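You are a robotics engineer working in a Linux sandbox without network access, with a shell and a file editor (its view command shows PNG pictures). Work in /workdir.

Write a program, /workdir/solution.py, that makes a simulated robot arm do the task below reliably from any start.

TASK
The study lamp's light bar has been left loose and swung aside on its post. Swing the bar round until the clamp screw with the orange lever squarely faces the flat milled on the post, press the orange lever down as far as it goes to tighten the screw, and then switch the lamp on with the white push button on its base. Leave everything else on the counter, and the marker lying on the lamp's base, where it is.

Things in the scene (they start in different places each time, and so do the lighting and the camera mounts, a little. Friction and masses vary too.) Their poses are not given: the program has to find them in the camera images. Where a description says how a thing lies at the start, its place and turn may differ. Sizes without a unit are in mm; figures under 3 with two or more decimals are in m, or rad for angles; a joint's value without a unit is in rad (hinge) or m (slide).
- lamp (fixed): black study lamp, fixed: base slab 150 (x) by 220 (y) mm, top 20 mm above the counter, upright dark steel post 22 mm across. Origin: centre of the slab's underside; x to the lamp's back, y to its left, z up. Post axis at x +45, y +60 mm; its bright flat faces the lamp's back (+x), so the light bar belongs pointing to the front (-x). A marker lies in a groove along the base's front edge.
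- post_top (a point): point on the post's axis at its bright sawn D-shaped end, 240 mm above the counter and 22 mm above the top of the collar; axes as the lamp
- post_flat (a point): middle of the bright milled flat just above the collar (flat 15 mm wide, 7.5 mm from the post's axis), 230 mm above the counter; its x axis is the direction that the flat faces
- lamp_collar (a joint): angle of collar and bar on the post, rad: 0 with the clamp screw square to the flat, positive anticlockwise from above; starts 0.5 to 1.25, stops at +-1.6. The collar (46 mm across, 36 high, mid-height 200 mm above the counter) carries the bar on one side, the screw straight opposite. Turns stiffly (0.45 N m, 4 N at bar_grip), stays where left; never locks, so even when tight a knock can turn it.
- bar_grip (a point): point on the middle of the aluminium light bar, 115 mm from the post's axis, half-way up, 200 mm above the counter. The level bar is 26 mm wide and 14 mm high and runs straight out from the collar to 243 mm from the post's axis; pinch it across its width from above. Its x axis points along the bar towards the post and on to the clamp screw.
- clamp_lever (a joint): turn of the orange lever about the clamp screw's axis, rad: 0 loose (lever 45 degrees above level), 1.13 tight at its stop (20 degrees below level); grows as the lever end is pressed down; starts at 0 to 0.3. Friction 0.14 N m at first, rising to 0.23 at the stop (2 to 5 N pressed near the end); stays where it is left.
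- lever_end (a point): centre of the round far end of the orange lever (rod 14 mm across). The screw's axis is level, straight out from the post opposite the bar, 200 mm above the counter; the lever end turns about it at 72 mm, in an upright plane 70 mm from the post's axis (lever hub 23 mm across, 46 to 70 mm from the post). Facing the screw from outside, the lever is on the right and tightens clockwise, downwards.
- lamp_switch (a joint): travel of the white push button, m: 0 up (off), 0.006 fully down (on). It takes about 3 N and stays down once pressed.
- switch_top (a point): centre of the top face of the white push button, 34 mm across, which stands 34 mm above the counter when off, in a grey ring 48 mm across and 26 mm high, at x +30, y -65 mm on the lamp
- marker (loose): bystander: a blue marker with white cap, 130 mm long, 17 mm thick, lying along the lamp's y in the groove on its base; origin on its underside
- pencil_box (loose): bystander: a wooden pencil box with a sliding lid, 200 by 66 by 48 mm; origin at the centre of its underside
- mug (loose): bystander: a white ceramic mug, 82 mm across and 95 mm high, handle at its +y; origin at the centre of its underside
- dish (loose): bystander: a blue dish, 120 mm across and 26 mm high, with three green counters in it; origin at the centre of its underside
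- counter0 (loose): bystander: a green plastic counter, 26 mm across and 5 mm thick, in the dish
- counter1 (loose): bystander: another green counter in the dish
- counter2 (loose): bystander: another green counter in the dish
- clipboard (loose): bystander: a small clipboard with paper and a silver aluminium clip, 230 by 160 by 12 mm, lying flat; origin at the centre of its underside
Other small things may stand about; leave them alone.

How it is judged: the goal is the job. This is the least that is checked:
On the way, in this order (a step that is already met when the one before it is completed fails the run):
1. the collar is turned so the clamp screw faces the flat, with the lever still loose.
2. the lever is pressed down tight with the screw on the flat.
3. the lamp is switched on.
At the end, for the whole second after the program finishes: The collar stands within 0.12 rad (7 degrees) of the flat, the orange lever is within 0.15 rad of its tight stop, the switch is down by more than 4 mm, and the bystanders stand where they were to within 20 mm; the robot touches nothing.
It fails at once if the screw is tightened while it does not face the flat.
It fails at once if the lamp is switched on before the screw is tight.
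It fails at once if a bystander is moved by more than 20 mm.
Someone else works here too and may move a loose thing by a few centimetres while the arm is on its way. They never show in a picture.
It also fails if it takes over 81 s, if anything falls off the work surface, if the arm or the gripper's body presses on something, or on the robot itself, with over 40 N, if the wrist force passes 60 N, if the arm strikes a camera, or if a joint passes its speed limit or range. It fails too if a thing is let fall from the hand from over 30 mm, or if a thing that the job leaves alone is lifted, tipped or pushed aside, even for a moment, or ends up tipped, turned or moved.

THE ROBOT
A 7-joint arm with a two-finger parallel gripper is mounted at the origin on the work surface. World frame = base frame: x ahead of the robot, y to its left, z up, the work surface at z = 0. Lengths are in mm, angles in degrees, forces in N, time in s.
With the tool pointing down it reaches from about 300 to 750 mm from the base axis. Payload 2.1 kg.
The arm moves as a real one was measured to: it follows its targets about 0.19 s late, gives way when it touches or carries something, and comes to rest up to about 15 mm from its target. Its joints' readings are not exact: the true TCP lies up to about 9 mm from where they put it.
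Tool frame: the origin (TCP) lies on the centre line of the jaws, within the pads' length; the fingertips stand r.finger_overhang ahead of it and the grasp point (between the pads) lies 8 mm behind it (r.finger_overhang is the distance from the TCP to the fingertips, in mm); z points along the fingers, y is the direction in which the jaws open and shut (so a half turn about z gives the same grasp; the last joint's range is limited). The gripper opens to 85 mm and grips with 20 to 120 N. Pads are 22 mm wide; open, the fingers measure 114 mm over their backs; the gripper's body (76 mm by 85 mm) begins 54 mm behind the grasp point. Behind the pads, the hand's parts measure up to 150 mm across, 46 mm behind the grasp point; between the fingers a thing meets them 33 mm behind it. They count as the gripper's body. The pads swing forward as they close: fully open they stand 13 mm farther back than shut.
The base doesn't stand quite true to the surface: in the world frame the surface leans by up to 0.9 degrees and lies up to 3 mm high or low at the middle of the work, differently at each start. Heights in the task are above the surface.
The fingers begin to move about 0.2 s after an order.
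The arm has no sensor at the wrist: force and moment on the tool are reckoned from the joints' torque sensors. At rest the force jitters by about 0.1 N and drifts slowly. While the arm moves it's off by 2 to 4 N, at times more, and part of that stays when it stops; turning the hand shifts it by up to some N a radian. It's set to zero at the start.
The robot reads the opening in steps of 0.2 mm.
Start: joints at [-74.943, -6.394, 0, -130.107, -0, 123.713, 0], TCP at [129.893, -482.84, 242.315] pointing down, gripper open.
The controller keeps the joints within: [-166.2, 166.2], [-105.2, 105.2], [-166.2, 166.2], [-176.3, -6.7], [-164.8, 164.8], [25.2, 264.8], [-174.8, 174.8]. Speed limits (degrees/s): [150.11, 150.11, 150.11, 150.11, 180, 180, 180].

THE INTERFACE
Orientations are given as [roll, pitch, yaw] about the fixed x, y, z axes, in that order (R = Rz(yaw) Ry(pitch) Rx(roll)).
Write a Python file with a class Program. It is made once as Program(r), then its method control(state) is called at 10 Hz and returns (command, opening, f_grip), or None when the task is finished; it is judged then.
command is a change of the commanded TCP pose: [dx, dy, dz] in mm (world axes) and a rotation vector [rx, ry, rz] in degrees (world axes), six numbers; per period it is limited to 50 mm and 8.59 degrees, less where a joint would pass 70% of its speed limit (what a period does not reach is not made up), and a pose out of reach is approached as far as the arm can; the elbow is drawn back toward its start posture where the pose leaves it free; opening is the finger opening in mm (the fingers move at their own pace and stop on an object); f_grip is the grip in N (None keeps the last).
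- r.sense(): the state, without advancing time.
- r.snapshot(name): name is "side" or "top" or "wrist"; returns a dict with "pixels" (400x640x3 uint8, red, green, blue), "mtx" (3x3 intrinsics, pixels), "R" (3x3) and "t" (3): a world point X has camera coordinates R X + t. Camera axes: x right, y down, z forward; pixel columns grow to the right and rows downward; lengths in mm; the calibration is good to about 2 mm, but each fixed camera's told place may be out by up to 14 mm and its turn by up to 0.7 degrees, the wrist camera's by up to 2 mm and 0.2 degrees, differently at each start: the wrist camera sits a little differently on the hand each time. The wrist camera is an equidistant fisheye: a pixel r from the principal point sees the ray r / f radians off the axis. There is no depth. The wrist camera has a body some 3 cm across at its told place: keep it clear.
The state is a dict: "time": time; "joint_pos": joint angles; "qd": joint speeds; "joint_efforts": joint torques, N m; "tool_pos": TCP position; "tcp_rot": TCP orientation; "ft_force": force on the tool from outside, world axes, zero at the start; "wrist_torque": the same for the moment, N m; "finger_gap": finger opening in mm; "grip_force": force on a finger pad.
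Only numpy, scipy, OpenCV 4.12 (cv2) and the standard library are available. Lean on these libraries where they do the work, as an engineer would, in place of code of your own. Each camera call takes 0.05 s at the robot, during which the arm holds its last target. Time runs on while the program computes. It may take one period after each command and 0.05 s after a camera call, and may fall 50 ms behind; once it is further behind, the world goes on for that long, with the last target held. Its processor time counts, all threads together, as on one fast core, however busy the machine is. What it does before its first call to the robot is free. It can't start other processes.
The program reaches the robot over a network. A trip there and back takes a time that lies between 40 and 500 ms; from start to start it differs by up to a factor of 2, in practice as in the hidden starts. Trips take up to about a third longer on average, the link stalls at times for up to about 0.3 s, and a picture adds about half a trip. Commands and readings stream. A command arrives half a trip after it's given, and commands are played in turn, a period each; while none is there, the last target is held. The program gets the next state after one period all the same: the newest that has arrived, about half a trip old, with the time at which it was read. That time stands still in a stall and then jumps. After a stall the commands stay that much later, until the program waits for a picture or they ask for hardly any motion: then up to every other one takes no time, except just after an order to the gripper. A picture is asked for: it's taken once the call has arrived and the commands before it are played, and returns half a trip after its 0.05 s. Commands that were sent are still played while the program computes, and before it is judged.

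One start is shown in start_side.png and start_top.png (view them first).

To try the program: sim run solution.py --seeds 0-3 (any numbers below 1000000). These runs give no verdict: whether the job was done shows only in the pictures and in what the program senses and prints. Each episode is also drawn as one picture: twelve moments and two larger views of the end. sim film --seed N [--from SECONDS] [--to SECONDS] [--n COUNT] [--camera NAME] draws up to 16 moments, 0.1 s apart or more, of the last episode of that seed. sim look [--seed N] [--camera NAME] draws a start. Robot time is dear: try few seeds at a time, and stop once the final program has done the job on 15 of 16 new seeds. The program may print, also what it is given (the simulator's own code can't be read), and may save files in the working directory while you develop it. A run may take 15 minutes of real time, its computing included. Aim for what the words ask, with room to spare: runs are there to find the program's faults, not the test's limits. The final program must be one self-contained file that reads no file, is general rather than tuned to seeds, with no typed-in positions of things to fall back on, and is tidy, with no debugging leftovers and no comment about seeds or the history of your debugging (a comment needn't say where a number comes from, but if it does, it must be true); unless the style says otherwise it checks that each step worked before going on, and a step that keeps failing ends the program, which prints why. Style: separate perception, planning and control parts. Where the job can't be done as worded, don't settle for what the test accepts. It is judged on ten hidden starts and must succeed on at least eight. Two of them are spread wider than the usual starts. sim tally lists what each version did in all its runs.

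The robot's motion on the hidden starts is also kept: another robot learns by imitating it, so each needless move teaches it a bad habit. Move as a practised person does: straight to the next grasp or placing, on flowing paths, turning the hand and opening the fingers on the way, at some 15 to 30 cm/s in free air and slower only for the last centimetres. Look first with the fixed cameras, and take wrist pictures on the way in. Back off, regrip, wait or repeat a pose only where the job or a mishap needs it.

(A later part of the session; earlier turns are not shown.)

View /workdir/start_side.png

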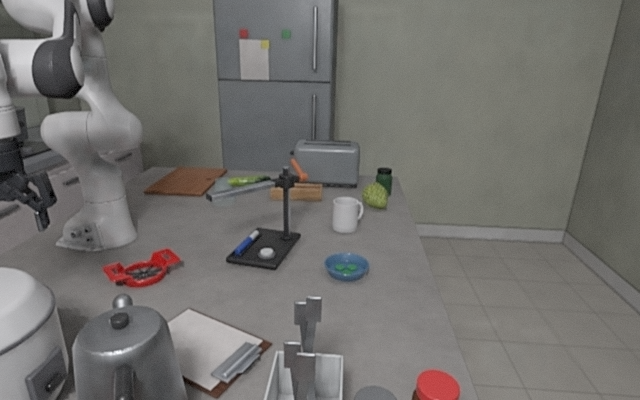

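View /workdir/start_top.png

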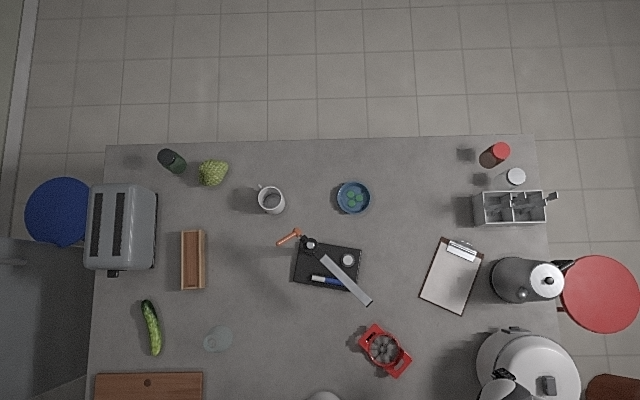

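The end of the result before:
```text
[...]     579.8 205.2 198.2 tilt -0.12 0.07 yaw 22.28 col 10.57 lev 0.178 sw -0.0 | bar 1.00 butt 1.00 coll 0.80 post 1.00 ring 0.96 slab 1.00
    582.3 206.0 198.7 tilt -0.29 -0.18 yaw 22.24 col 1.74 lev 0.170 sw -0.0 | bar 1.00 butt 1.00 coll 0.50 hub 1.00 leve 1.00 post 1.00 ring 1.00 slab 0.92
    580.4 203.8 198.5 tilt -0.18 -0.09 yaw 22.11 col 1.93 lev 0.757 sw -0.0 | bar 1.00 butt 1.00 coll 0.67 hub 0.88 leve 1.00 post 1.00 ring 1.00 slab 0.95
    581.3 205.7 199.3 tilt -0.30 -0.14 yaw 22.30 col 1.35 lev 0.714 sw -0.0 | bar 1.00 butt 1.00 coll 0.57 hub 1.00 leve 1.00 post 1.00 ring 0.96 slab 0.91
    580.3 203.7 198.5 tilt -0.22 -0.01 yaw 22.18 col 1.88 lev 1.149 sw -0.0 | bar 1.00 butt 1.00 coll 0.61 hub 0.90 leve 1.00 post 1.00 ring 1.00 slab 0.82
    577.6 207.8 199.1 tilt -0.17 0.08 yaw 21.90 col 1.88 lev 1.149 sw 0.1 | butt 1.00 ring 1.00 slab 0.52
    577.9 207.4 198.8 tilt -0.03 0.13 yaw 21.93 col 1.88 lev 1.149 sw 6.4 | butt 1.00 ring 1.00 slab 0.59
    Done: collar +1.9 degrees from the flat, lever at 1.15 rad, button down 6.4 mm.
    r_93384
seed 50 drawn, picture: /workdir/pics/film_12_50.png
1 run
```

```bash
cd /workdir; sed -n 1,345p solution.py; awk 'length>100{print FILENAME": "FNR}' solution.py
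```

```bash
cd /workdir; sed -n '346,$p' solution.py
```

```text
"""Align the study lamp's light bar, tighten its clamp lever and switch the lamp on.

Perception fits an outline model of the lamp to the camera pictures, planning turns the fitted
lamp into timed hand paths, and control plays them and checks each step.
Lengths are in mm, angles in rad, forces in N and times in s.
"""
from collections import namedtuple
from itertools import product

import cv2
import numpy as np
from scipy.interpolate import BSpline, interp1d
from scipy.optimize import least_squares
from scipy.spatial.transform import Rotation

cv2.setNumThreads(1)

X, Y, Z = np.eye(3)


class StepFailed(Exception):
    """A step of the job cannot be completed; the message says why."""


# ------------------------------------------------------------------------------------------------
# The lamp. Its frames share one origin: the post's axis at the collar's mid-height.
# ------------------------------------------------------------------------------------------------

COLLAR_HEIGHT = 200.0
COLLAR_RADIUS, COLLAR_HALF_HEIGHT = 23.0, 18.0
SLAB_TOP = np.array([-45.0, -60.0, -180.0])
SLAB_HALF_X, SLAB_HALF_Y, SLAB_THICKNESS = 75.0, 110.0, 20.0
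POST_RADIUS, POST_FLAT, POST_TOP = 11.0, 7.5, 40.0
BAR_HALF_WIDTH, BAR_HALF_HEIGHT, BAR_GRIP = 13.0, 7.0, 115.0
BAR_ROOT, BAR_TIP = 49.0, 238.0  # the bright part, between the dark socket and the dark end cap
HUB_RADIUS, HUB_NEAR, HUB_FAR = 11.5, 46.0, 70.0
ROD_ROOT, ROD_END, ROD_RADIUS = np.array([59.0, 0.0, 0.0]), np.array([70.0, 72.0, 0.0]), 7.0
LEVER_LOOSE_SLOPE, LEVER_STOP = np.pi / 4, 1.13
BUTTON_TOP, BUTTON_RADIUS, BUTTON_TRAVEL = np.array([-15.0, -125.0, -166.0]), 17.0, 6.0
RING_TOP, RING_RADIUS = np.array([-15.0, -125.0, -174.0]), 24.0
BEVEL = 0.8  # rounded edges show about this far inside a part's nominal size

BASE, COLLAR, LEVER, BUTTON = range(4)


def turn(axis, angle):
    """Matrix of a rotation about a unit axis."""
    return cv2.Rodrigues(axis * float(angle))[0]


def unit(vectors):
    return vectors / (np.linalg.norm(vectors, axis=-1, keepdims=True) + 1e-12)


class Lamp(namedtuple("Lamp", "x y z tilt_x tilt_y yaw collar lever switch")):
    """The lamp's pose in the world and the values of its three joints."""

    @property
    def origin(self):
        return np.array([self.x, self.y, self.z])

    def frames(self):
        """Rotations and origins of the BASE, COLLAR, LEVER and BUTTON frames."""
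        base = cv2.Rodrigues(np.array([self.tilt_x, self.tilt_y, 0.0]))[0] @ turn(Z, self.yaw)
        collar = base @ turn(Z, self.collar)
        lever = collar @ turn(X, LEVER_LOOSE_SLOPE - self.lever)
        origins = np.tile(self.origin, (4, 1))
        origins[BUTTON] -= self.switch * base[:, 2]
        return np.array([base, collar, lever, base]), origins

    def to_world(self, frame, points):
        """World coordinates of points given in one frame, or each in a frame of its own."""
        rotations, origins = self.frames()
        return np.einsum("...ij,...j->...i", rotations[frame], points) + origins[frame]


# ------------------------------------------------------------------------------------------------
# Perception
# ------------------------------------------------------------------------------------------------

BRIGHT, DARK, ORANGE, BLUE = range(4)
MIN_EDGE_SLOPE = 0.02  # change of a shade per pixel

# Points on the lamp's outline, with the outline's direction there, a point on its inner side,
# the shade of that side and how far (pixels) the edge in a picture strays from the model.
Outline = namedtuple("Outline", "point tangent inside part frame shade noise")
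# A fitted lamp, and for each part the share of its visible outline that the picture confirms.
Sighting = namedtuple("Sighting", "lamp support")


class View:
    """A picture with its calibration. Giving the finger gap marks it as a wrist picture."""

    def __init__(self, shot, finger_gap=None):
        self.mtx, self.rot, self.shift = (np.asarray(shot[k], float) for k in ("mtx", "R", "t"))
        self.eye = -self.rot.T @ self.shift
        self.finger_gap = finger_gap
        pixels = cv2.GaussianBlur(np.asarray(shot["pixels"], np.float32), (0, 0), 0.7)
        red, green, blue = cv2.split(pixels)
        total = red + green + blue + 30.0
        bright = total / np.median(total[::8, ::8])
        orange = 2.0 * np.minimum(red - blue, 2.0 * (red - green)) / total
        self.shades = cv2.merge([bright, -bright, np.maximum(orange, 0.0), (blue - red) / total])

    def project(self, points):
        local = points @ self.rot.T + self.shift
        if self.finger_gap is None:
            scale = 1.0 / local[..., 2]
        else:
            off_axis = np.hypot(local[..., 0], local[..., 1]) + 1e-9
            scale = np.arctan2(off_axis, local[..., 2]) / off_axis
        return local[..., :2] * scale[..., None] * np.diag(self.mtx)[:2] + self.mtx[:2, 2]

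    def sample(self, pixels, shade):
        """Values on a grid of pixels, of one shade or of one shade per row."""
        values = cv2.remap(self.shades, pixels.astype(np.float32), None, cv2.INTER_LINEAR,
                           borderMode=cv2.BORDER_REPLICATE)
        return values[np.arange(len(values)), :, shade]

    def shows(self, pixels):
        """Which pixels lie in the picture and clear of the robot's own hand."""
        column, row = pixels.T
        height, width = self.shades.shape[:2]
        last_row = height - 4.0
        if self.finger_gap is not None:
            past_pad = np.abs(column - 289.0) - 1.1 * self.finger_gap
            last_row = np.where(past_pad < -14.0, 338.0, np.clip(215.0 + past_pad, 240.0, 282.0))
        return (column > 3.0) & (column < width - 4.0) & (row > 3.0) & (row < last_row)


def edge(part, frame, shade, noise, points, inside):
    """One smooth stretch of outline."""
    labels = (np.full(len(points), label) for label in (part, frame, shade, noise))
    return Outline(points, unit(np.gradient(points, axis=0)),
                   np.broadcast_to(inside, points.shape), *labels)


def arc(first, second, start, stop, count):
    """Unit vectors at angles from the first axis towards the second."""
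    angles = np.linspace(start, stop, count)[:, None]
    return np.cos(angles) * first + np.sin(angles) * second


def slab_edges(eye):
    sides = ((X * SLAB_HALF_X, Y * SLAB_HALF_Y), (Y * SLAB_HALF_Y, X * SLAB_HALF_X))
    for across, along in sides:
        for out in (across, -across):
            wall_seen = (eye - SLAB_TOP - out) @ out > 0.0
            middle = SLAB_TOP + out - BEVEL * unit(out) - wall_seen * SLAB_THICKNESS * Z
            points = np.linspace(middle - 0.92 * along, middle + 0.92 * along, 24)
            yield edge("slab", BASE, DARK, 1.7, points, points - 0.1 * out)


def collar_edges(eye):
    """The far half of the collar's upper rim and the near half of its lower one."""
    away = unit(-eye * [1.0, 1.0, 0.0])
    top = COLLAR_HALF_HEIGHT * Z
    rim = top + (COLLAR_RADIUS - BEVEL) * arc(away, np.cross(Z, away), -1.4, 1.4, 12)
    yield edge("collar", BASE, DARK, 1.0, rim, top)
    yield edge("collar", BASE, DARK, 2.0, -rim, -top)


def switch_edges():
    circle = arc(X, Y, 0.13, 6.15, 24)
    button_rim = BUTTON_TOP + (BUTTON_RADIUS - BEVEL / 2.0) * circle
    yield edge("button", BUTTON, BRIGHT, 0.5, button_rim, BUTTON_TOP)
    yield edge("ring", BASE, BRIGHT, 0.8, RING_TOP + (RING_RADIUS - BEVEL) * circle, RING_TOP)


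def rod_edges(part, start, end, radius, eye, count, round_end):
    """The two flanks of an orange cylinder, and its round end if it has one."""
    axis = np.linspace(start, end, count)
    along = unit(end - start)
    side = unit(np.cross(along, eye - end))
    for out in (side, -side):
        yield edge(part, LEVER, ORANGE, 0.7, axis + radius * out, axis)
    if round_end:
        ahead = unit(np.cross(eye - end, side))
        yield edge(part, LEVER, ORANGE, 0.7, end + radius * arc(ahead, side, -1.3, 1.3, 9), end)


def bar_edges(eye):
    """The bar's top face, sampled closest near the post, where most views see it."""
    spine = BAR_HALF_HEIGHT * Z - np.geomspace(BAR_ROOT + 3.0, BAR_TIP - 4.0, 44)[:, None] * X
    for out in (Y, -Y):
        noise = 3.0 if eye @ out > 2.0 * BAR_HALF_WIDTH else 1.0  # a wall in view blurs the edge
        yield edge("bar", COLLAR, BRIGHT, noise, spine + (BAR_HALF_WIDTH - BEVEL) * out, spine)
    across = np.linspace(-Y, Y, 14) * 0.75 * BAR_HALF_WIDTH + BAR_HALF_HEIGHT * Z
    for distance, inside in ((BAR_ROOT, spine[0]), (BAR_TIP, spine[-1])):
        yield edge("bar", COLLAR, BRIGHT, 0.6, across - distance * X, inside)


def post_edges():
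    corner = np.arccos(POST_FLAT / POST_RADIUS) + 0.2
    top = POST_TOP * Z
    rim = top + POST_RADIUS * arc(X, Y, corner, 2.0 * np.pi - corner, 16)
    yield edge("post", BASE, BRIGHT, 0.6, rim, top)
    yield edge("post", BASE, BRIGHT, 0.8, top + POST_FLAT * X + np.linspace(-5 * Y, 5 * Y, 4), top)


def hidden_by_lamp(lamp, eye, points, parts):
    """Which points lie behind another part of the lamp, each part taken as a chain of balls."""
    chains = (("bar", COLLAR, -30.0 * X, -BAR_TIP * X, BAR_HALF_WIDTH + 4.0),
              ("collar", COLLAR, -8.0 * Z, 8.0 * Z, COLLAR_RADIUS + 3.0),
              ("post", BASE, SLAB_TOP[2] * Z, (POST_TOP - 4.0) * Z, POST_RADIUS + 2.0),
              ("hub", COLLAR, 28.0 * X, (HUB_FAR - 5.0) * X, HUB_RADIUS + 2.0),
              ("lever", LEVER, ROD_ROOT, ROD_END, ROD_RADIUS + 2.0))
    rays, ranges = unit(points - eye), np.linalg.norm(points - eye, axis=1)
    hidden = np.zeros(len(points), bool)
    for part, frame, start, end, radius in chains:
        balls = lamp.to_world(frame, np.linspace(start, end, 24)) - eye
        depth = rays @ balls.T
        crossed = ((balls ** 2).sum(axis=1) - depth ** 2 < radius ** 2) & (depth < ranges[:, None])
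        hidden |= crossed.any(axis=1) & (parts != part)
    return hidden


def visible_outline(view, lamp):
    """The outline that the view should show, its pixels and its outward normals in the picture."""
    eyes = (view.eye - lamp.origin) @ lamp.frames()[0]
    rod_start = ROD_ROOT + 0.25 * (ROD_END - ROD_ROOT)
    edges = [*slab_edges(eyes[BASE]), *collar_edges(eyes[BASE]),
             *bar_edges(eyes[COLLAR]), *post_edges(), *switch_edges(),
             *rod_edges("hub", (HUB_NEAR + 3.0) * X, (HUB_FAR - 3.0) * X, HUB_RADIUS - BEVEL,
                        eyes[LEVER], 5, round_end=False),
             *rod_edges("lever", rod_start, ROD_END, ROD_RADIUS, eyes[LEVER], 12, round_end=True)]
    outline = Outline(*map(np.concatenate, zip(*edges)))
    points = lamp.to_world(outline.frame, outline.point)
    pixels = view.project(points)
    along = view.project(lamp.to_world(outline.frame, outline.point + outline.tangent)) - pixels
    outward = pixels - view.project(lamp.to_world(outline.frame, outline.inside))
    normals = unit(along[:, ::-1] * [1.0, -1.0])
    normals *= np.sign((normals * outward).sum(axis=1))[:, None]
    seen = view.shows(pixels) & ~hidden_by_lamp(lamp, view.eye, points, outline.part)
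    if seen.sum() < 20:
        raise StepFailed("the lamp is out of the camera's sight")
    return Outline(*(field[seen] for field in outline)), pixels[seen], normals[seen]


def match_edges(view, outline, pixels, normals, reach):
    """How far along each normal the picture's edge lies, and whether there is one within reach."""
    steps = np.arange(-reach - 1.0, reach + 1.1, 0.25)
    profile = view.sample(pixels[:, None] + steps[:, None] * normals[:, None], outline.shade)
    slope, steps = profile[:, :-4] - profile[:, 4:], steps[3:-3]
    is_peak = (slope[:, 1:-1] >= slope[:, :-2]) & (slope[:, 1:-1] >= slope[:, 2:])
    peaks = np.where(is_peak & (slope[:, 1:-1] > MIN_EDGE_SLOPE), slope[:, 1:-1], 0.0)
    merit = np.sqrt(peaks) * np.exp(-(steps / reach) ** 2)
    return steps[merit.argmax(axis=1)], peaks.any(axis=1)


def search(view, lamp, blur, **changes):
    """Try every combination of the changes and keep the lamp whose outline has most contrast."""
    values = product(*(getattr(lamp, name) + steps for name, steps in changes.items()))
    candidates = [lamp._replace(**dict(zip(changes, value))) for value in values]
    outline, _, normals = visible_outline(view, lamp)
    pixels = view.project(np.stack([c.to_world(outline.frame, outline.point)
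                                    for c in candidates], axis=1))
    step = blur * normals[:, None]
    contrast = view.sample(pixels - step, outline.shade) - view.sample(pixels + step, outline.shade)
    return candidates[(outline.noise ** -2 @ np.clip(contrast, -0.1, 0.5)).argmax()]


def fit_lamp(view, expected, spread, reaches, start=None, ignore=""):
    """Refine a lamp, known to within the spread, on edges sought ever closer to its outline."""
    lamp = expected if start is None else start
    prior, spread = np.array(expected), np.array(spread)
    change = (np.array(lamp) - prior) / spread

    def residuals(trial, frames, points, targets, gains):
        drawn = view.project(Lamp(*(prior + trial * spread)).to_world(frames, points))
        misses = ((drawn - targets) * gains).sum(axis=1)
        return np.concatenate([0.7 * np.sign(misses) * np.sqrt(np.log1p(misses ** 2)), trial])

    for reach in reaches:
        outline, pixels, normals = visible_outline(view, lamp)
        offsets, found = match_edges(view, outline, pixels, normals, reach)
        found &= (outline.part != "ring") | (reach <= 2.0)  # a wider search meets the button's rim
        found &= outline.part != ignore
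        targets = pixels + offsets[:, None] * normals
        gains = normals * (found / (outline.noise * max(1.0, reach / 4.0)))[:, None]
        change = least_squares(residuals, change, max_nfev=4,
                               args=(outline.frame, outline.point, targets, gains)).x
        lamp = Lamp(*(prior + change * spread))

    outline, pixels, normals = visible_outline(view, lamp)
    found = match_edges(view, outline, pixels, normals, 2.0)[1]
    return Sighting(lamp, {part: found[outline.part == part].mean() for part in set(outline.part)})


def find_slab(view):
    """Search the counter for a dark rectangle with the blue marker along its front edge."""
    cell, half = 6.0, 26
    xs, ys = np.arange(100.0, 980.0, cell), np.arange(-560.0, 560.0, cell)
    grid = np.stack(np.meshgrid(xs, ys, SLAB_THICKNESS, indexing="ij"), axis=-1)[:, :, 0]
    pixels = view.project(grid)
    dark = view.sample(pixels, DARK)
    dark = np.clip((dark - np.median(dark)) / 0.4, 0.0, 1.0)
    blue = np.clip(view.sample(pixels, BLUE) / 0.2, 0.0, 1.0)
    patch = cell * np.moveaxis(np.mgrid[-half:half + 1, -half:half + 1], 0, -1)

    def share(mask):
        return (mask / mask.sum()).astype(np.float32)

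    matches = []
    for yaw in np.radians(np.arange(-90.0, 91.0, 6.0)):
        x, y = np.moveaxis(patch @ turn(Z, yaw)[:2, :2], -1, 0)
        beyond = np.maximum(np.abs(x) - SLAB_HALF_X, np.abs(y) - SLAB_HALF_Y)
        border = share(np.abs(beyond + 10.0) < 10.0) - share(np.abs(beyond - 10.0) < 10.0)
        marker = share((np.abs(x + 48.0) < 10.0) & (np.abs(y + 30.0) < 50.0))
        score = cv2.filter2D(dark, -1, border) + 0.3 * cv2.filter2D(blue, -1, marker)
        _, peak, _, (column, row) = cv2.minMaxLoc(score)
        matches.append((peak, yaw, row, column))
    _, yaw, row, column = max(matches)
    origin = grid[row, column] - turn(Z, yaw) @ SLAB_TOP
    return Lamp(*origin, tilt_x=0.0, tilt_y=0.0, yaw=yaw, collar=0.0, lever=0.15, switch=0.0)


def find_bar(view, lamp):
    """Turn the model's collar to where a bright strip lies opposite something orange."""
    spine = np.linspace(-65.0 * X, -230.0 * X, 20) + BAR_HALF_HEIGHT * Z
    candidates = [lamp._replace(collar=angle, x=lamp.x - aside * np.sin(lamp.yaw + angle),
                                y=lamp.y + aside * np.cos(lamp.yaw + angle))
                  for angle in np.arange(-1.6, 1.61, 0.03) for aside in np.linspace(-12.0, 12.0, 5)]
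    rotations, origins = map(np.array, zip(*(c.frames() for c in candidates)))

    def shade_along(frame, points, shade):
        world = points @ rotations[:, frame].transpose(0, 2, 1) + origins[:, frame, None]
        return view.sample(view.project(world), shade)

    left, middle, right = (shade_along(COLLAR, spine + y * Y, BRIGHT) for y in (22.0, 0.0, -22.0))
    strip = np.clip(middle - np.maximum(left, right), 0.0, 0.4).mean(axis=1)
    orange = np.minimum(shade_along(LEVER, np.linspace(ROD_ROOT, ROD_END, 8), ORANGE), 0.3)
    return candidates[(strip + orange.mean(axis=1)).argmax()]


def span(half_width, count):
    return np.linspace(-half_width, half_width, count)


def locate_from_above(view):
    """Find the lamp in the fixed top camera's picture."""
    lamp = find_bar(view, find_slab(view))
    lamp = search(view, lamp, 1.5, x=span(20.0, 9), y=span(20.0, 9), collar=span(0.05, 3))
    spread = Lamp(x=8.0, y=8.0, z=2.0, tilt_x=0.01, tilt_y=0.01, yaw=0.08,
                  collar=0.1, lever=0.08, switch=0.01)
solution.py: 486
```

```text
    return fit_lamp(view, lamp, spread, (4.0, 3.0, 2.0))


def fit_close_up(view, expected, spread, start):
    """Fit a wrist picture. Fine searches free the fit from shadows and from neighbouring edges."""
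    lamp = fit_lamp(view, expected, spread, (7.0, 4.0), start).lamp
    lamp = search(view, lamp, 1.5, collar=span(0.08, 17), lever=span(0.1, 7))
    lamp = search(view, lamp._replace(switch=expected.switch), 1.5,
                  tilt_x=span(0.03, 11), tilt_y=span(0.03, 11))
    return fit_lamp(view, expected, spread, (3.0, 2.0), lamp)


def locate_from_wrist(view, lamp):
    """Find the lamp in a wrist picture, when its place is only known to a few centimetres."""
    lamp = search(view, lamp._replace(tilt_x=0.0, tilt_y=0.0), 5.0,
                  x=span(45.0, 19), y=span(45.0, 19))
    spread = Lamp(x=8.0, y=8.0, z=6.0, tilt_x=0.015, tilt_y=0.015, yaw=0.03,
                  collar=0.08, lever=0.05, switch=0.01)
    start = fit_lamp(view, lamp, spread._replace(z=1.0), (9.0,)).lamp
    start = search(view, start, 2.5, x=span(9.0, 7), y=span(9.0, 7), z=span(12.0, 7))
    return fit_close_up(view, lamp, spread, start)


def track_from_wrist(view, lamp, moved):
    """Update a well-known lamp after the named joint has been moved."""
    spread = Lamp(x=3.0, y=3.0, z=1.0, tilt_x=0.008, tilt_y=0.008, yaw=0.015,
                  collar=0.05, lever=0.1, switch=0.01)
    changes = {"collar": span(0.5, 51),
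               "lever": np.linspace(0.0, LEVER_STOP, 30) - lamp.lever,
               "switch": np.linspace(0.0, BUTTON_TRAVEL, 3) - lamp.switch}[moved]
    start = search(view, lamp, 4.0, x=span(8.0, 9), y=span(8.0, 9))
    start = search(view, start, 3.0, **{moved: changes})
    spread = spread._replace(**{moved: np.ptp(changes)})
    sighting = fit_close_up(view, lamp, spread, start)
    if moved == "switch":  # the button's short travel is read against its own ring alone
        sighting = fit_lamp(view, lamp, spread, (2.0, 2.0), sighting.lamp, ignore="slab")
    return sighting


def confirmed(sighting, *parts):
    """Whether the picture bears out the fitted lamp on all the named parts."""
    return all(sighting.support.get(part, 0.0) >= 0.5 for part in parts)


# ------------------------------------------------------------------------------------------------
# Planning. A hand pose is [x, y, z, yaw, lean]: the fingers point down, leaning towards the yaw.
# ------------------------------------------------------------------------------------------------

PERIOD = 0.1
FREE_SPEED, SWING_SPEED, NEAR_SPEED, TOUCH_SPEED, PRESS_SPEED = 280.0, 170.0, 70.0, 50.0, 20.0
ACCELERATION = 600.0
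TURN_RADIUS = 210.0  # a turn of the hand counts as travel along a circle of this radius
HOVER_HEIGHT = 100.0  # of the TCP above the collar: clear of the post and the raised lever
GRIP_DEPTH = 6.0  # of the TCP below the bar's middle
PAD_THICKNESS = 7.0
PRESS_RADIUS = 62.0  # from the screw's axis to the middle of the shut fingertips
LEVER_OVERTRAVEL, BUTTON_OVERTRAVEL = 14.0, 8.0  # aimed past the stops, as the arm gives way
MAX_SHORTFALL = 8.0
UPRIGHT_REACH, MAX_LEAN = 700.0, 0.4  # beyond this reach the hand leans outwards


def hand_rotation(pose):
    return Rotation.from_euler("xyz", [np.pi, -pose[4], pose[3]])


def curve(*poses):
    """A smooth path from the first pose to the last that cuts the corners at those between."""
    degree = min(2, len(poses) - 1)
    knots = np.pad(np.linspace(0.0, 1.0, len(poses) - degree + 1), degree, mode="edge")
    return BSpline(knots, np.array(poses), degree)(np.linspace(0.0, 1.0, 120))


def timed(*legs, end_speed=0.0):
    """One pose per period along consecutive (path, top speed) legs, without halting between."""
    path = np.vstack([legs[0][0][:1]] + [leg[1:] for leg, _ in legs])
    limit = np.concatenate([[0.0]] + [np.full(len(leg) - 1, speed) for leg, speed in legs])
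    limit[-1] = end_speed
    moves = np.diff(path, axis=0)
    steps = np.maximum(np.linalg.norm(moves[:, :3], axis=1),
                       TURN_RADIUS * np.linalg.norm(moves[:, 3:], axis=1)) + 1e-6
    along = np.r_[0.0, np.cumsum(steps)]
    speed = np.sqrt((limit ** 2 + 2.0 * ACCELERATION * np.abs(along[:, None] - along)).min(axis=1))
    times = np.r_[0.0, np.cumsum(2.0 * steps / (speed[:-1] + speed[1:]))]
    ticks = np.linspace(0.0, times[-1], int(np.ceil(times[-1] / PERIOD)) + 1)
    return interp1d(times, path, axis=0)(ticks[1:])


def raised(pose, height):
    return pose + [0.0, 0.0, height, 0.0, 0.0]


def level_with(pose, other):
    return raised(pose, other[2] - pose[2])


class Planner:
    """Timed hand paths for each step, from the pose where the hand is now."""

    def __init__(self, finger_overhang):
        self.overhang = finger_overhang

    @staticmethod
    def pose_at(lamp, frame, point, lean=0.0):
        """The hand at a point of the lamp, its jaws opening along that frame's y."""
        yaw = lamp.yaw + (lamp.collar if frame == COLLAR else 0.0)
        return np.r_[lamp.to_world(frame, np.asarray(point, float)), yaw, lean]

    def bar_pose(self, lamp):
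        return self.pose_at(lamp, COLLAR, [-BAR_GRIP, 0.0, -GRIP_DEPTH])

    def lever_pose(self, lamp, angle):
        """Shut fingertips resting on the lever at the given angle; leaning where it is far off."""
        distance = np.hypot(*lamp.to_world(COLLAR, ROD_END)[:2])
        lean = np.clip((distance - UPRIGHT_REACH) / 250.0, 0.0, MAX_LEAN)
        sin, cos = np.sin(LEVER_LOOSE_SLOPE - angle), np.cos(LEVER_LOOSE_SLOPE - angle)
        x = np.interp(PRESS_RADIUS, [ROD_ROOT[1], ROD_END[1]], [ROD_ROOT[0], ROD_END[0]])
        y = PRESS_RADIUS * cos - ROD_RADIUS * sin - PAD_THICKNESS * np.sign(sin) * (1.0 - cos)
        z = PRESS_RADIUS * sin + ROD_RADIUS * cos + PAD_THICKNESS * abs(sin)
        tcp = [x - self.overhang * np.sin(lean), y, z + self.overhang * np.cos(lean)]
        return self.pose_at(lamp, COLLAR, tcp, lean)

    def button_pose(self, lamp):
        return self.pose_at(lamp, BASE, BUTTON_TOP + self.overhang * Z)

    def over_bar(self, start, lamp):
        hover = raised(self.bar_pose(lamp), HOVER_HEIGHT + GRIP_DEPTH)
        climb = raised(level_with(0.75 * start + 0.25 * hover, hover), 20.0)
        return timed((curve(start, climb, raised(0.9 * hover + 0.1 * climb, 25.0), hover),
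                      FREE_SPEED))

    def onto_bar(self, start, lamp):
        grip = self.bar_pose(lamp)
        near = raised(grip, 15.0)
        return timed((curve(start, raised(grip, 65.0), near), FREE_SPEED),
                     (curve(near, grip), NEAR_SPEED))

    @staticmethod
    def swing(start, lamp, angle):
        """Carry the hand round the post's axis by the given angle."""
        axis = lamp.frames()[0][BASE][:, 2]
        path = [np.r_[lamp.origin + turn(axis, a) @ (start[:3] - lamp.origin), start[3] + a, start[4]]
                for a in np.linspace(0.0, angle, 80)]
        return timed((np.array(path), SWING_SPEED))

    def over_lever(self, start, lamp):
        touch = self.lever_pose(lamp, 0.0)
        hover = self.pose_at(lamp, COLLAR, [68.0, 35.0, HOVER_HEIGHT + 5.0], lean=touch[4])
        climb = raised(level_with(start, hover), 5.0)
        return timed((curve(start, climb, (climb + hover) / 2.0, hover), FREE_SPEED))

    def press_lever(self, start, lamp, shortfall):
        """Follow the lever's arc, so that the fingertips do not drag the collar round.

        The shortfall is how far, sideways, the arm rests from its target; it is made up for.
        """
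        angles = np.linspace(min(lamp.lever, LEVER_STOP) - 0.12, LEVER_STOP, 60)
        stroke = np.array([self.lever_pose(lamp, angle) for angle in angles])
        stroke[:, :2] += np.clip(shortfall, -MAX_SHORTFALL, MAX_SHORTFALL)
        above = level_with(stroke[0], (start + stroke[0]) / 2.0)
        return timed((curve(start, above, stroke[0]), FREE_SPEED), (stroke, NEAR_SPEED),
                     (curve(stroke[-1], raised(stroke[-1], -LEVER_OVERTRAVEL)), TOUCH_SPEED),
                     end_speed=PRESS_SPEED)

    def past_screw(self, start, lamp):
        """Lift off the lever and pass over its hub, to where lever and button are both in view."""
        lookout = self.pose_at(lamp, BASE, [55.0, -90.0, 60.0])
        climb = raised(level_with(start, lookout), 10.0)
        return timed((curve(start, climb, raised(0.7 * lookout + 0.3 * climb, 8.0), lookout),
                      FREE_SPEED))

    def press_button(self, start, lamp):
        touch = self.button_pose(lamp)
        near = raised(touch, 15.0)
        drop = start[2] - near[2]
        return timed((curve(start, raised(near, 0.9 * drop), raised(near, 0.4 * drop), near),
                      FREE_SPEED),
                     (curve(near, raised(touch, -BUTTON_TRAVEL - BUTTON_OVERTRAVEL)), TOUCH_SPEED),
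                     end_speed=PRESS_SPEED)

    def off_button(self, start, lamp):
        """Lift off the button, so that it comes out from behind the fingers."""
        clear = self.pose_at(lamp, BASE, BUTTON_TOP + [12.0, 0.0, 80.0])
        return timed((curve(start, raised(start, 50.0), clear), FREE_SPEED))


def collar_in_hand(lamp, position):
    """The collar's angle when the bar passes through the given TCP position."""
    x, y, _ = (lamp.origin - position) @ lamp.frames()[0][BASE]
    return np.arctan2(y, x)


# ------------------------------------------------------------------------------------------------
# Control. Actions are generators that yield one command per period.
# ------------------------------------------------------------------------------------------------

OPEN_GAP, SHUT_GAP, GRIP_FORCE = 60.0, 0.0, 40.0
SWING_LEAD = 0.035  # the arm gives way by about this much against the collar's friction
SWING_TOLERANCE, COLLAR_TOLERANCE, LEVER_TOLERANCE, BUTTON_TOLERANCE = 0.03, 0.06, 0.07, 2.0
LEVER_FORCE, BUTTON_FORCE = 10.0, 7.0
MAX_CREEP = 24.0
FINGER_DELAY = 0.2
STILL_JOINT_SPEED = 6.0  # degrees/s
ATTEMPTS = 3


class Arm:
    """Keeps the commanded pose and the newest readings, and turns poses into commands."""

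    def __init__(self, state):
        self.state = state
        self.pose = np.r_[state["tool_pos"], np.radians(state["tcp_rot"][2]), 0.0]
        self.opening = OPEN_GAP

    @property
    def position(self):
        return np.asarray(self.state["tool_pos"], float)

    @property
    def shortfall(self):
        return self.pose[:2] - self.position[:2]

    @property
    def upward_force(self):
        return self.state["ft_force"][2]

    def step_to(self, pose):
        rotation = hand_rotation(pose) * hand_rotation(self.pose).inv()
        command = np.r_[pose[:3] - self.pose[:3], rotation.as_rotvec(degrees=True)]
        self.pose = pose
        return command, self.opening, GRIP_FORCE

    def follow(self, poses, shut_after=np.inf):
        """Play a path, shutting the fingers once the given share of it is done."""
        for count, pose in enumerate(poses, start=1):
            if count >= shut_after * len(poses):
                self.opening = SHUT_GAP
            yield self.step_to(pose)

    def hold_until(self, condition, timeout):
        for _ in range(round(timeout / PERIOD)):
            if condition():
                return True
            yield self.step_to(self.pose)
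        return condition()

    def is_still(self):
        return np.abs(self.state["qd"]).max() < STILL_JOINT_SPEED

    def settle(self):
        """Wait for the readings, which come late, to show the last move and its end."""
        yield from self.hold_until(lambda: not self.is_still(), 0.9)
        yield from self.hold_until(self.is_still, 1.5)

    def holds_bar(self):
        return (abs(self.state["finger_gap"] - 2.0 * BAR_HALF_WIDTH) < 5.0
                and self.state["grip_force"] > GRIP_FORCE / 4.0)

    def press(self, poses, force):
        """Follow a stroke and creep on down until it meets the force; tells whether it did."""
        unloaded = self.upward_force
        depths = np.arange(0.0, MAX_CREEP, PRESS_SPEED * PERIOD)[1:]
        for pose in poses:
            if self.upward_force - unloaded > 2.0 * force:
                return True
            yield self.step_to(pose)
        for depth in depths:
            if self.upward_force - unloaded > force:
                return True
            yield self.step_to(raised(poses[-1], -depth))
        return (yield from self.hold_until(lambda: self.upward_force - unloaded > force, 0.8))


class Program:
    """Runs the job's three steps in order, going on only when the last one is seen to be done."""

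    def __init__(self, r):
        self.robot = r
        self.planner = Planner(r.finger_overhang)
        self.arm = Arm(r.sense())
        self.lamp = None
        self.commands = self.job()

    def control(self, state):
        self.arm.state = state
        try:
            return next(self.commands, None)
        except StepFailed as reason:
            print(f"Stopped: {reason}.")
            return None

    def look(self, camera, parts, locate, *known):
        """Update the lamp from a picture in which the named parts must be recognised."""
        for _ in range(ATTEMPTS):
            shot = self.robot.snapshot(camera)
            finger_gap = self.robot.sense()["finger_gap"] if camera == "wrist" else None
            sighting = locate(View(shot, finger_gap), *known)
            if confirmed(sighting, *parts):
                self.lamp, self.arm.state = sighting.lamp, self.robot.sense()
                return
        raise StepFailed(f"the {camera} camera cannot make out the lamp's {' and '.join(parts)}")

    def screw_faces_flat(self):
        return abs(self.lamp.collar) < COLLAR_TOLERANCE

    def job(self):
        self.look("top", ("slab", "lever"), locate_from_above)
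        yield from self.align_collar()
        yield from self.tighten_screw()
        yield from self.switch_on()
        print(f"Done: collar {np.degrees(self.lamp.collar):+.1f} degrees from the flat, "
              f"lever at {self.lamp.lever:.2f} rad, button down {self.lamp.switch:.1f} mm.")

    def align_collar(self):
        """Swing the bar to the lamp's front; the hand ends above the lever."""
        arm, planner = self.arm, self.planner
        for _ in range(ATTEMPTS):
            arm.opening = OPEN_GAP
            yield from arm.follow(planner.over_bar(arm.pose, self.lamp))
            self.look("wrist", ("slab", "bar"), locate_from_wrist, self.lamp)
            yield from arm.follow(planner.onto_bar(arm.pose, self.lamp), shut_after=0.85)
            if (yield from arm.hold_until(arm.holds_bar, 2.0)):
                yield from self.swing_bar()
                yield from self.approach_lever()
                if self.screw_faces_flat():
                    return
        raise StepFailed(f"the screw stays {np.degrees(self.lamp.collar):.0f} degrees off the flat")

    def swing_bar(self):
        """Carry the pinched bar round until the arm's readings put it at the front, and let go."""
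        arm = self.arm
        remaining = self.lamp.collar + np.copysign(SWING_LEAD, self.lamp.collar)
        for _ in range(ATTEMPTS):
            yield from arm.follow(self.planner.swing(arm.pose, self.lamp, -remaining))
            yield from arm.settle()
            remaining = collar_in_hand(self.lamp, arm.position)
            if abs(remaining) < SWING_TOLERANCE:
                break
        self.lamp = self.lamp._replace(collar=remaining)
        arm.opening = OPEN_GAP
        yield from arm.hold_until(lambda: not arm.holds_bar(), FINGER_DELAY)

    def approach_lever(self):
        arm = self.arm
        yield from arm.follow(self.planner.over_lever(arm.pose, self.lamp), shut_after=0.5)
        self.look("wrist", ("slab", "lever"), track_from_wrist, self.lamp, "collar")

    def tighten_screw(self):
        """Press the lever until its stop is felt, then see that it is down and the collar true."""
        arm, planner = self.arm, self.planner
        tight = False
        for attempt in range(ATTEMPTS):
            if not self.screw_faces_flat():
                yield from self.align_collar()
            elif attempt > 0:
                yield from self.approach_lever()
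            felt = tight or (yield from arm.press(
                planner.press_lever(arm.pose, self.lamp, arm.shortfall), LEVER_FORCE))
            yield from arm.follow(planner.past_screw(arm.pose, self.lamp))
            self.look("wrist", ("slab", "lever"), track_from_wrist, self.lamp, "lever")
            tight = felt and self.lamp.lever > LEVER_STOP - LEVER_TOLERANCE
            if tight and self.screw_faces_flat():
                return
        raise StepFailed("the collar keeps turning off the flat" if tight
                         else "the lever does not reach its stop")

    def switch_on(self):
        """Press the button until its stop is felt, then see that it stays down."""
        arm, planner = self.arm, self.planner
        for _ in range(ATTEMPTS):
            felt = yield from arm.press(planner.press_button(arm.pose, self.lamp), BUTTON_FORCE)
            yield from arm.follow(planner.off_button(arm.pose, self.lamp))
            self.look("wrist", ("ring", "button"), track_from_wrist, self.lamp, "switch")
            if felt and self.lamp.switch > BUTTON_TRAVEL - BUTTON_TOLERANCE:
                return
        raise StepFailed("the button does not stay down")
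```

```bash
cd /workdir; PYTHONPATH=dev python3 - <<'E'
from ed import *
rep("COLLAR_HEIGHT = 200.0\n","")
rep("""        path = [np.r_[lamp.origin + turn(axis, a) @ (start[:3] - lamp.origin), start[3] + a, start[4]]
""","""        spoke = start[:3] - lamp.origin
        path = [np.r_[lamp.origin + turn(axis, a) @ spoke, start[3] + a, start[4]]
""")
rep("""            past_pad = np.abs""","""            # The hand fills the bottom of the picture, with a notch between the open fingers.
            past_pad = np.abs""")
save()
E
md5sum solution.py; sim run solution.py --seeds 5000-5003
```

```text
3900e5b2b4797653a4e946f53bdca155  solution.py
seed 5000: ran (17.02 s, 0.41 s of it while the program computed)
  peaks (forces smoothed over 0.04 s; joint_speed as a share of its limit): {'wrist_N': 12.88, 'joint_speed': 0.38}
  printed:
    Done: collar +0.6 degrees from the flat, lever at 1.16 rad, button down 6.2 mm.
seed 5001: ran (17.87 s, 0.52 s of it while the program computed)
  peaks (forces smoothed over 0.04 s; joint_speed as a share of its limit): {'wrist_N': 13.32, 'joint_speed': 0.35}
  printed:
    Done: collar +0.5 degrees from the flat, lever at 1.16 rad, button down 6.3 mm.
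seed 5002: ran (17.68 s, 0.42 s of it while the program computed)
  peaks (forces smoothed over 0.04 s; joint_speed as a share of its limit): {'wrist_N': 13.72, 'joint_speed': 0.34}
  printed:
    Done: collar +0.3 degrees from the flat, lever at 1.16 rad, button down 6.2 mm.
seed 5003: ran (17.25 s, 0.48 s of it while the program computed)
  peaks (forces smoothed over 0.04 s; joint_speed as a share of its limit): {'wrist_N': 12.93, 'joint_speed': 0.34}
  printed:
    Done: collar +0.4 degrees from the flat, lever at 1.16 rad, button down 6.6 mm.
seed 5000 drawn, picture: /workdir/pics/film_16_5000.png
seed 5001 drawn, picture: /workdir/pics/film_16_5001.png
seed 5002 drawn, picture: /workdir/pics/film_16_5002.png
seed 5003 drawn, picture: /workdir/pics/film_16_5003.png
4 run
```

```bash
cd /workdir; sim run solution.py --seeds 5004-5009 | grep -v drawn; p=$(sim film --seed 5001 --from 4.5 --to 17 --n 16 --camera wrist | grep -o '/workdir[^ ]*png'); cp $p dev/v.png
```

View /workdir/dev/v.png

```text
seed 5004: ran (18.56 s, 0.35 s of it while the program computed)
  peaks (forces smoothed over 0.04 s; joint_speed as a share of its limit): {'wrist_N': 15.02, 'joint_speed': 0.35}
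  printed:
    Done: collar +0.9 degrees from the flat, lever at 1.16 rad, button down 6.5 mm.
seed 5005: ran (17.76 s, 0.33 s of it while the program computed)
  peaks (forces smoothed over 0.04 s; joint_speed as a share of its limit): {'wrist_N': 13.04, 'joint_speed': 0.39}
  printed:
    Done: collar +0.7 degrees from the flat, lever at 1.16 rad, button down 6.3 mm.
seed 5006: ran (17.27 s, 0.42 s of it while the program computed)
  peaks (forces smoothed over 0.04 s; joint_speed as a share of its limit): {'wrist_N': 14.36, 'joint_speed': 0.33}
  printed:
    Done: collar +0.3 degrees from the flat, lever at 1.16 rad, button down 6.3 mm.
seed 5007: ran (17.83 s, 0.36 s of it while the program computed)
  peaks (forces smoothed over 0.04 s; joint_speed as a share of its limit): {'wrist_N': 14.83, 'joint_speed': 0.32}
  printed:
    Done: collar +0.1 degrees from the flat, lever at 1.16 rad, button down 6.5 mm.
seed 5008: ran (17.03 s, 0.38 s of it while the program computed)
  peaks (forces smoothed over 0.04 s; joint_speed as a share of its limit): {'wrist_N': 13.76, 'joint_speed': 0.4}
  printed:
    Done: collar +0.7 degrees from the flat, lever at 1.15 rad, button down 6.4 mm.
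seed 5009: ran (17.66 s, 0.41 s of it while the program computed)
  peaks (forces smoothed over 0.04 s; joint_speed as a share of its limit): {'wrist_N': 14.26, 'joint_speed': 0.35}
  printed:
    Done: collar +0.4 degrees from the flat, lever at 1.15 rad, button down 6.3 mm.
6 run
```

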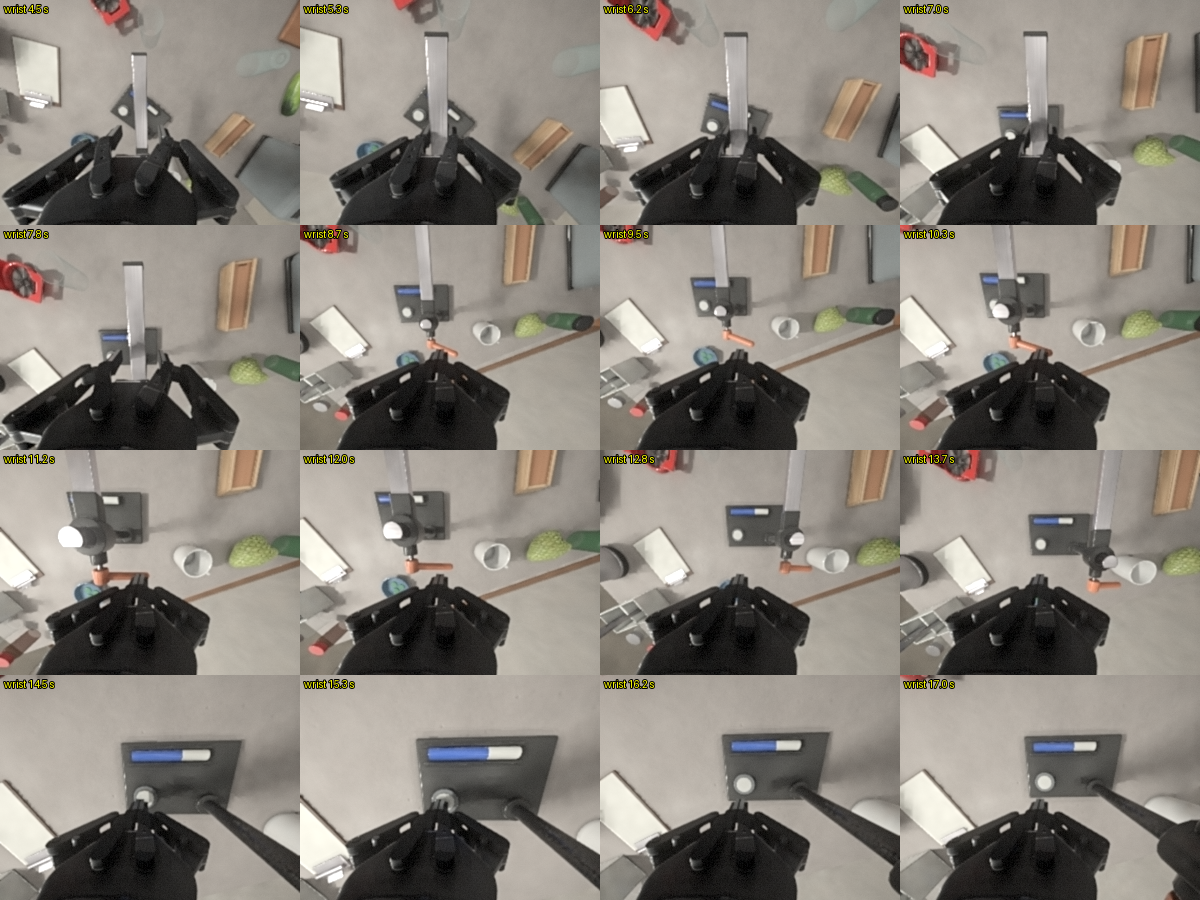

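```bash
cd /workdir; sim run solution.py --seeds 5010-5015 | grep -v drawn
for s in $(seq 5000 5015); do p=$(sim film --seed $s --from 0 --n 2 --camera top | grep -o '/workdir[^ ]*png'); cp $p dev/looks/se_$s.png; done
python3 - <<'E'
import cv2,numpy as np
ims=[]
for s in range(5000,5016):
    im=cv2.imread(f'dev/looks/se_{s}.png'); ims.append(im)
print(im.shape)
h=im.shape[0]; w=h*4//3
c=lambda im,k: cv2.resize(im[int(.33*h):int(.9*h),k*w+int(.22*w):k*w+int(.78*w)],(330,252),interpolation=cv2.INTER_CUBIC)
ims=[cv2.copyMakeBorder(np.hstack([c(i,0),c(i,1)]),3,3,3,3,cv2.BORDER_CONSTANT,value=(255,255,255)) for i in ims]
ims+= [ims[0]*0]*2
cv2.imwrite('dev/v.png',np.vstack([np.hstack(ims[i:i+3]) for i in range(0,18,3)]))
E
sim tally; md5sum solution.py
```

View /workdir/dev/v.png

```text
seed 5010: ran (17.62 s, 0.55 s of it while the program computed)
  peaks (forces smoothed over 0.04 s; joint_speed as a share of its limit): {'wrist_N': 13.57, 'joint_speed': 0.37}
  printed:
    Done: collar +0.5 degrees from the flat, lever at 1.16 rad, button down 6.3 mm.
seed 5011: ran (17.56 s, 0.53 s of it while the program computed)
  peaks (forces smoothed over 0.04 s; joint_speed as a share of its limit): {'wrist_N': 13.18, 'joint_speed': 0.4}
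  printed:
    Done: collar +0.5 degrees from the flat, lever at 1.15 rad, button down 5.3 mm.
seed 5012: ran (17.77 s, 0.59 s of it while the program computed)
  peaks (forces smoothed over 0.04 s; joint_speed as a share of its limit): {'wrist_N': 14.73, 'joint_speed': 0.35}
  printed:
    Done: collar +0.3 degrees from the flat, lever at 1.15 rad, button down 6.2 mm.
seed 5013: ran (17.32 s, 0.42 s of it while the program computed)
  peaks (forces smoothed over 0.04 s; joint_speed as a share of its limit): {'wrist_N': 13.42, 'joint_speed': 0.39}
  printed:
    Done: collar +0.8 degrees from the flat, lever at 1.16 rad, button down 6.4 mm.
seed 5014: ran (17.38 s, 0.44 s of it while the program computed)
  peaks (forces smoothed over 0.04 s; joint_speed as a share of its limit): {'wrist_N': 13.55, 'joint_speed': 0.36}
  printed:
    Done: collar +0.8 degrees from the flat, lever at 1.17 rad, button down 5.8 mm.
seed 5015: ran (16.85 s, 0.34 s of it while the program computed)
  peaks (forces smoothed over 0.04 s; joint_speed as a share of its limit): {'wrist_N': 11.05, 'joint_speed': 0.39}
  printed:
    Done: collar +0.2 degrees from the flat, lever at 1.16 rad, button down 6.5 mm.
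6 run
(450, 1200, 3)
version 1, dev/probe0.py: 2 runs, on seeds 0-1; peak wrist force 0 N, highest fall 0 mm, largest shift of a thing to be left alone 0 mm
version 2, dev/probe1.py: 1 runs, on seeds 0; peak wrist force 19 N, highest fall 0 mm, largest shift of a thing to be left alone 0 mm
version 3, dev/logged.py: 1 runs, on seeds 0; peak wrist force 12 N, highest fall 0 mm, largest shift of a thing to be left alone 0 mm
version 4, dev/logged.py: 3 runs, on seeds 18-20; peak wrist force 15 N, highest fall 0 mm, largest shift of a thing to be left alone 0 mm
version 5, dev/logged.py: 3 runs, on seeds 60,81,109; peak wrist force 17 N, highest fall 0 mm, largest shift of a thing to be left alone 0 mm
version 6, dev/logged.py: 1 runs, on seeds 13; peak wrist force 12 N, highest fall 0 mm, largest shift of a thing to be left alone 0 mm
version 7, dev/faults.py: 1 runs, on seeds 50; peak wrist force 12 N, highest fall 0 mm, largest shift of a thing to be left alone 0 mm
version 8, solution.py as it stands: 16 runs, on seeds 5000-5015; peak wrist force 15 N, highest fall 0 mm, largest shift of a thing to be left alone 0 mm
3900e5b2b4797653a4e946f53bdca155  solution.py
```

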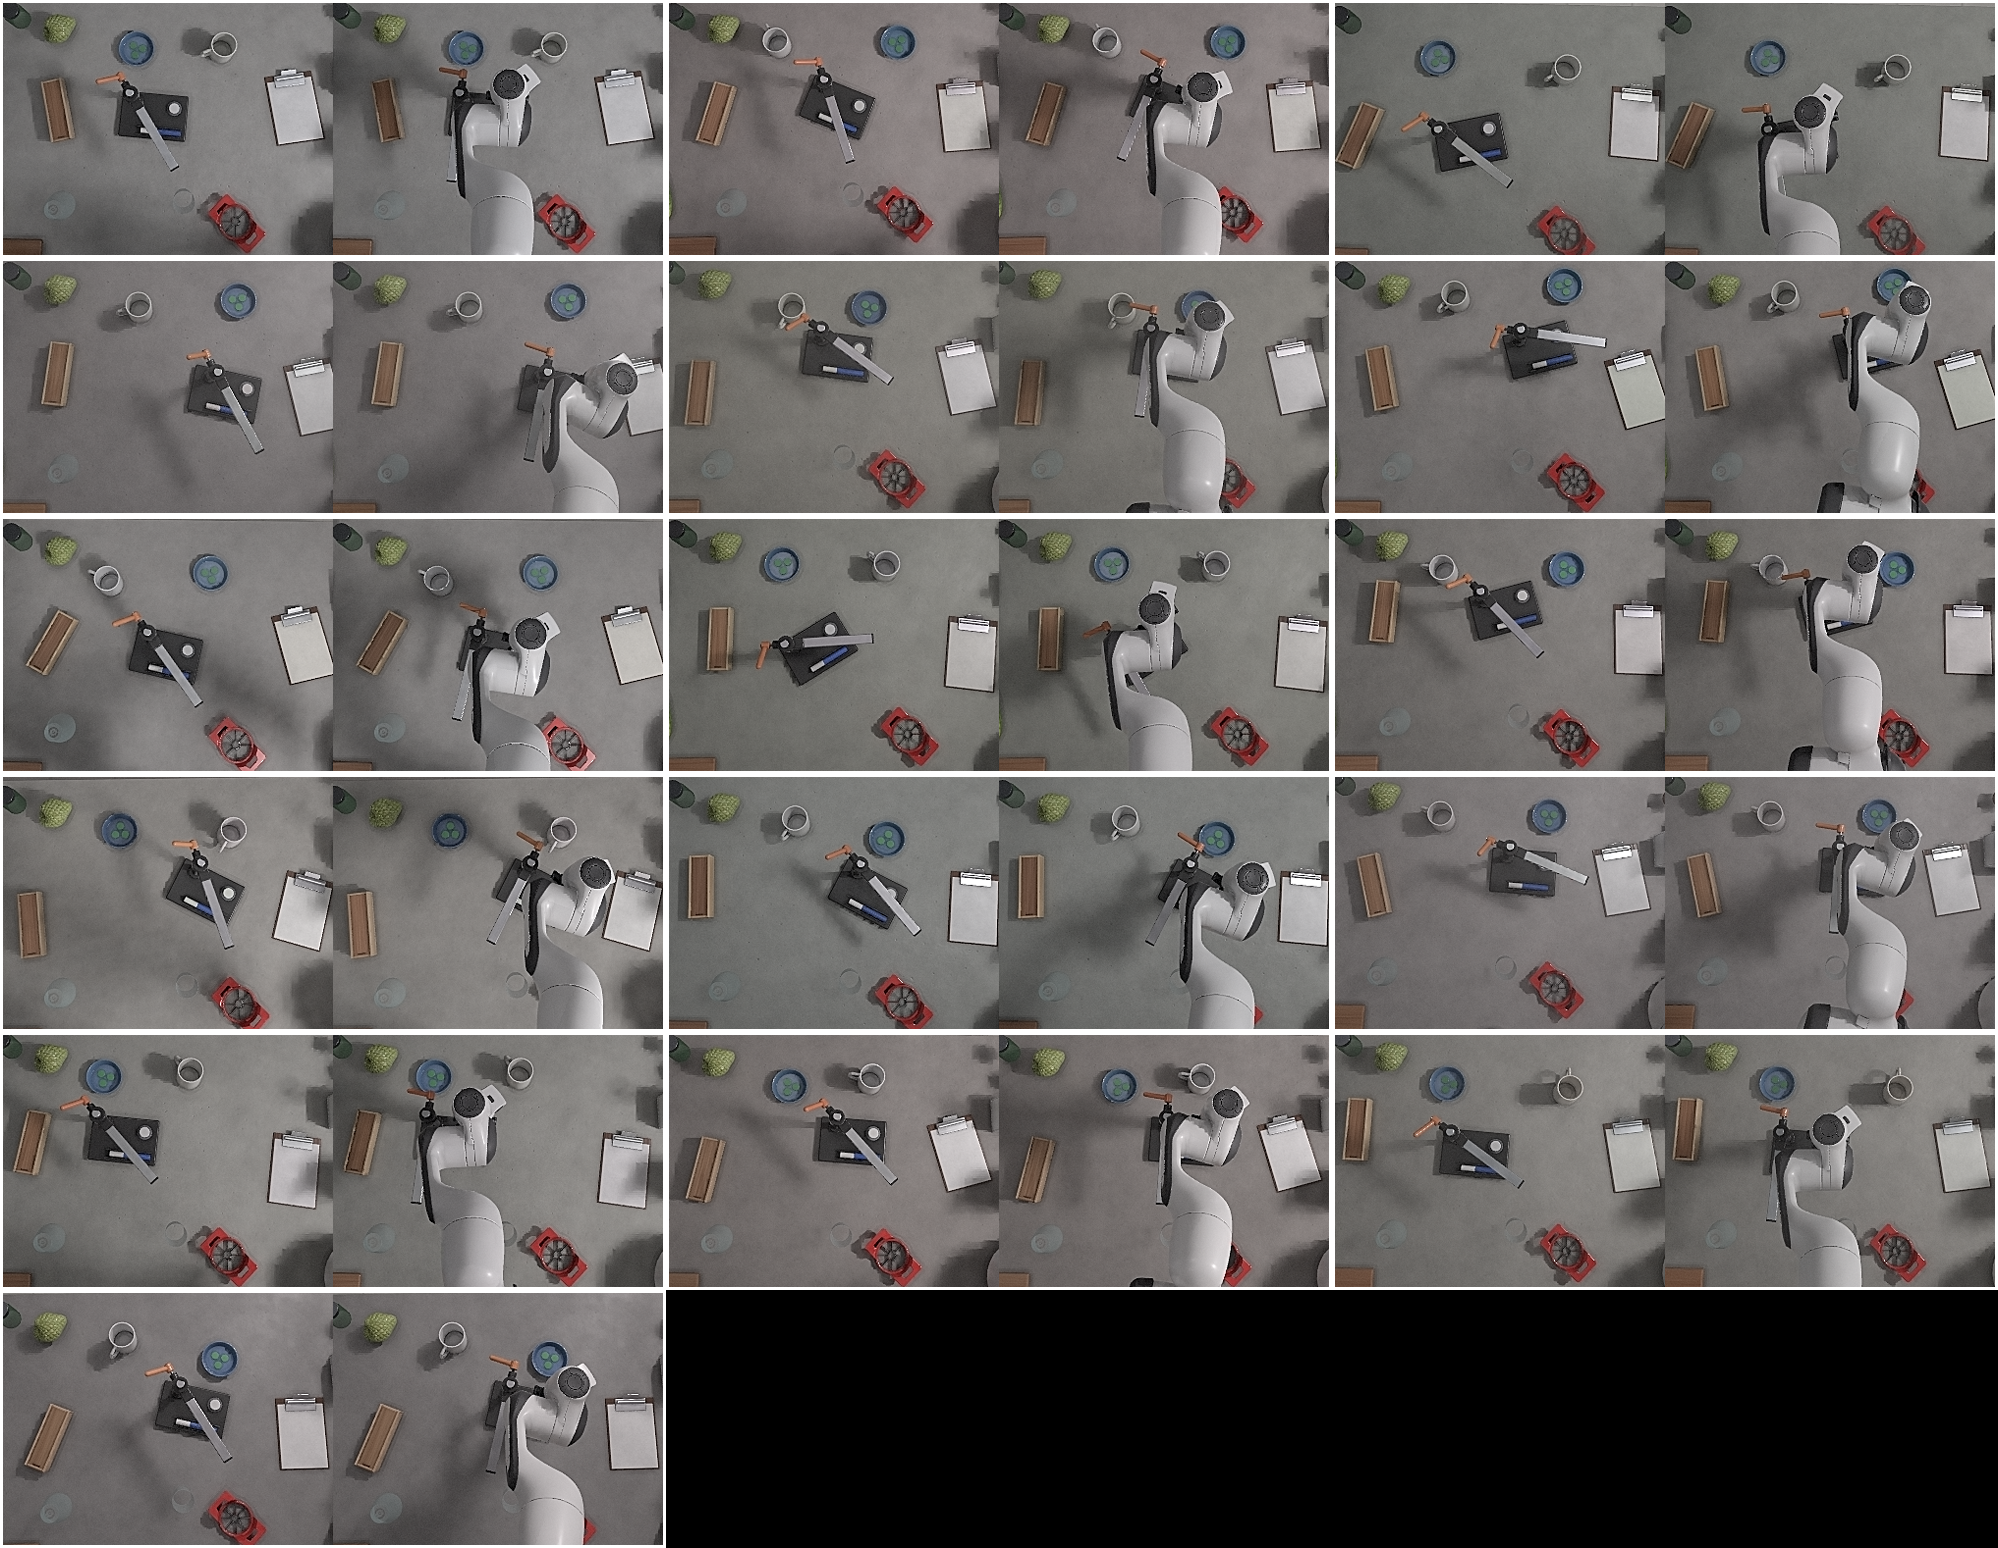

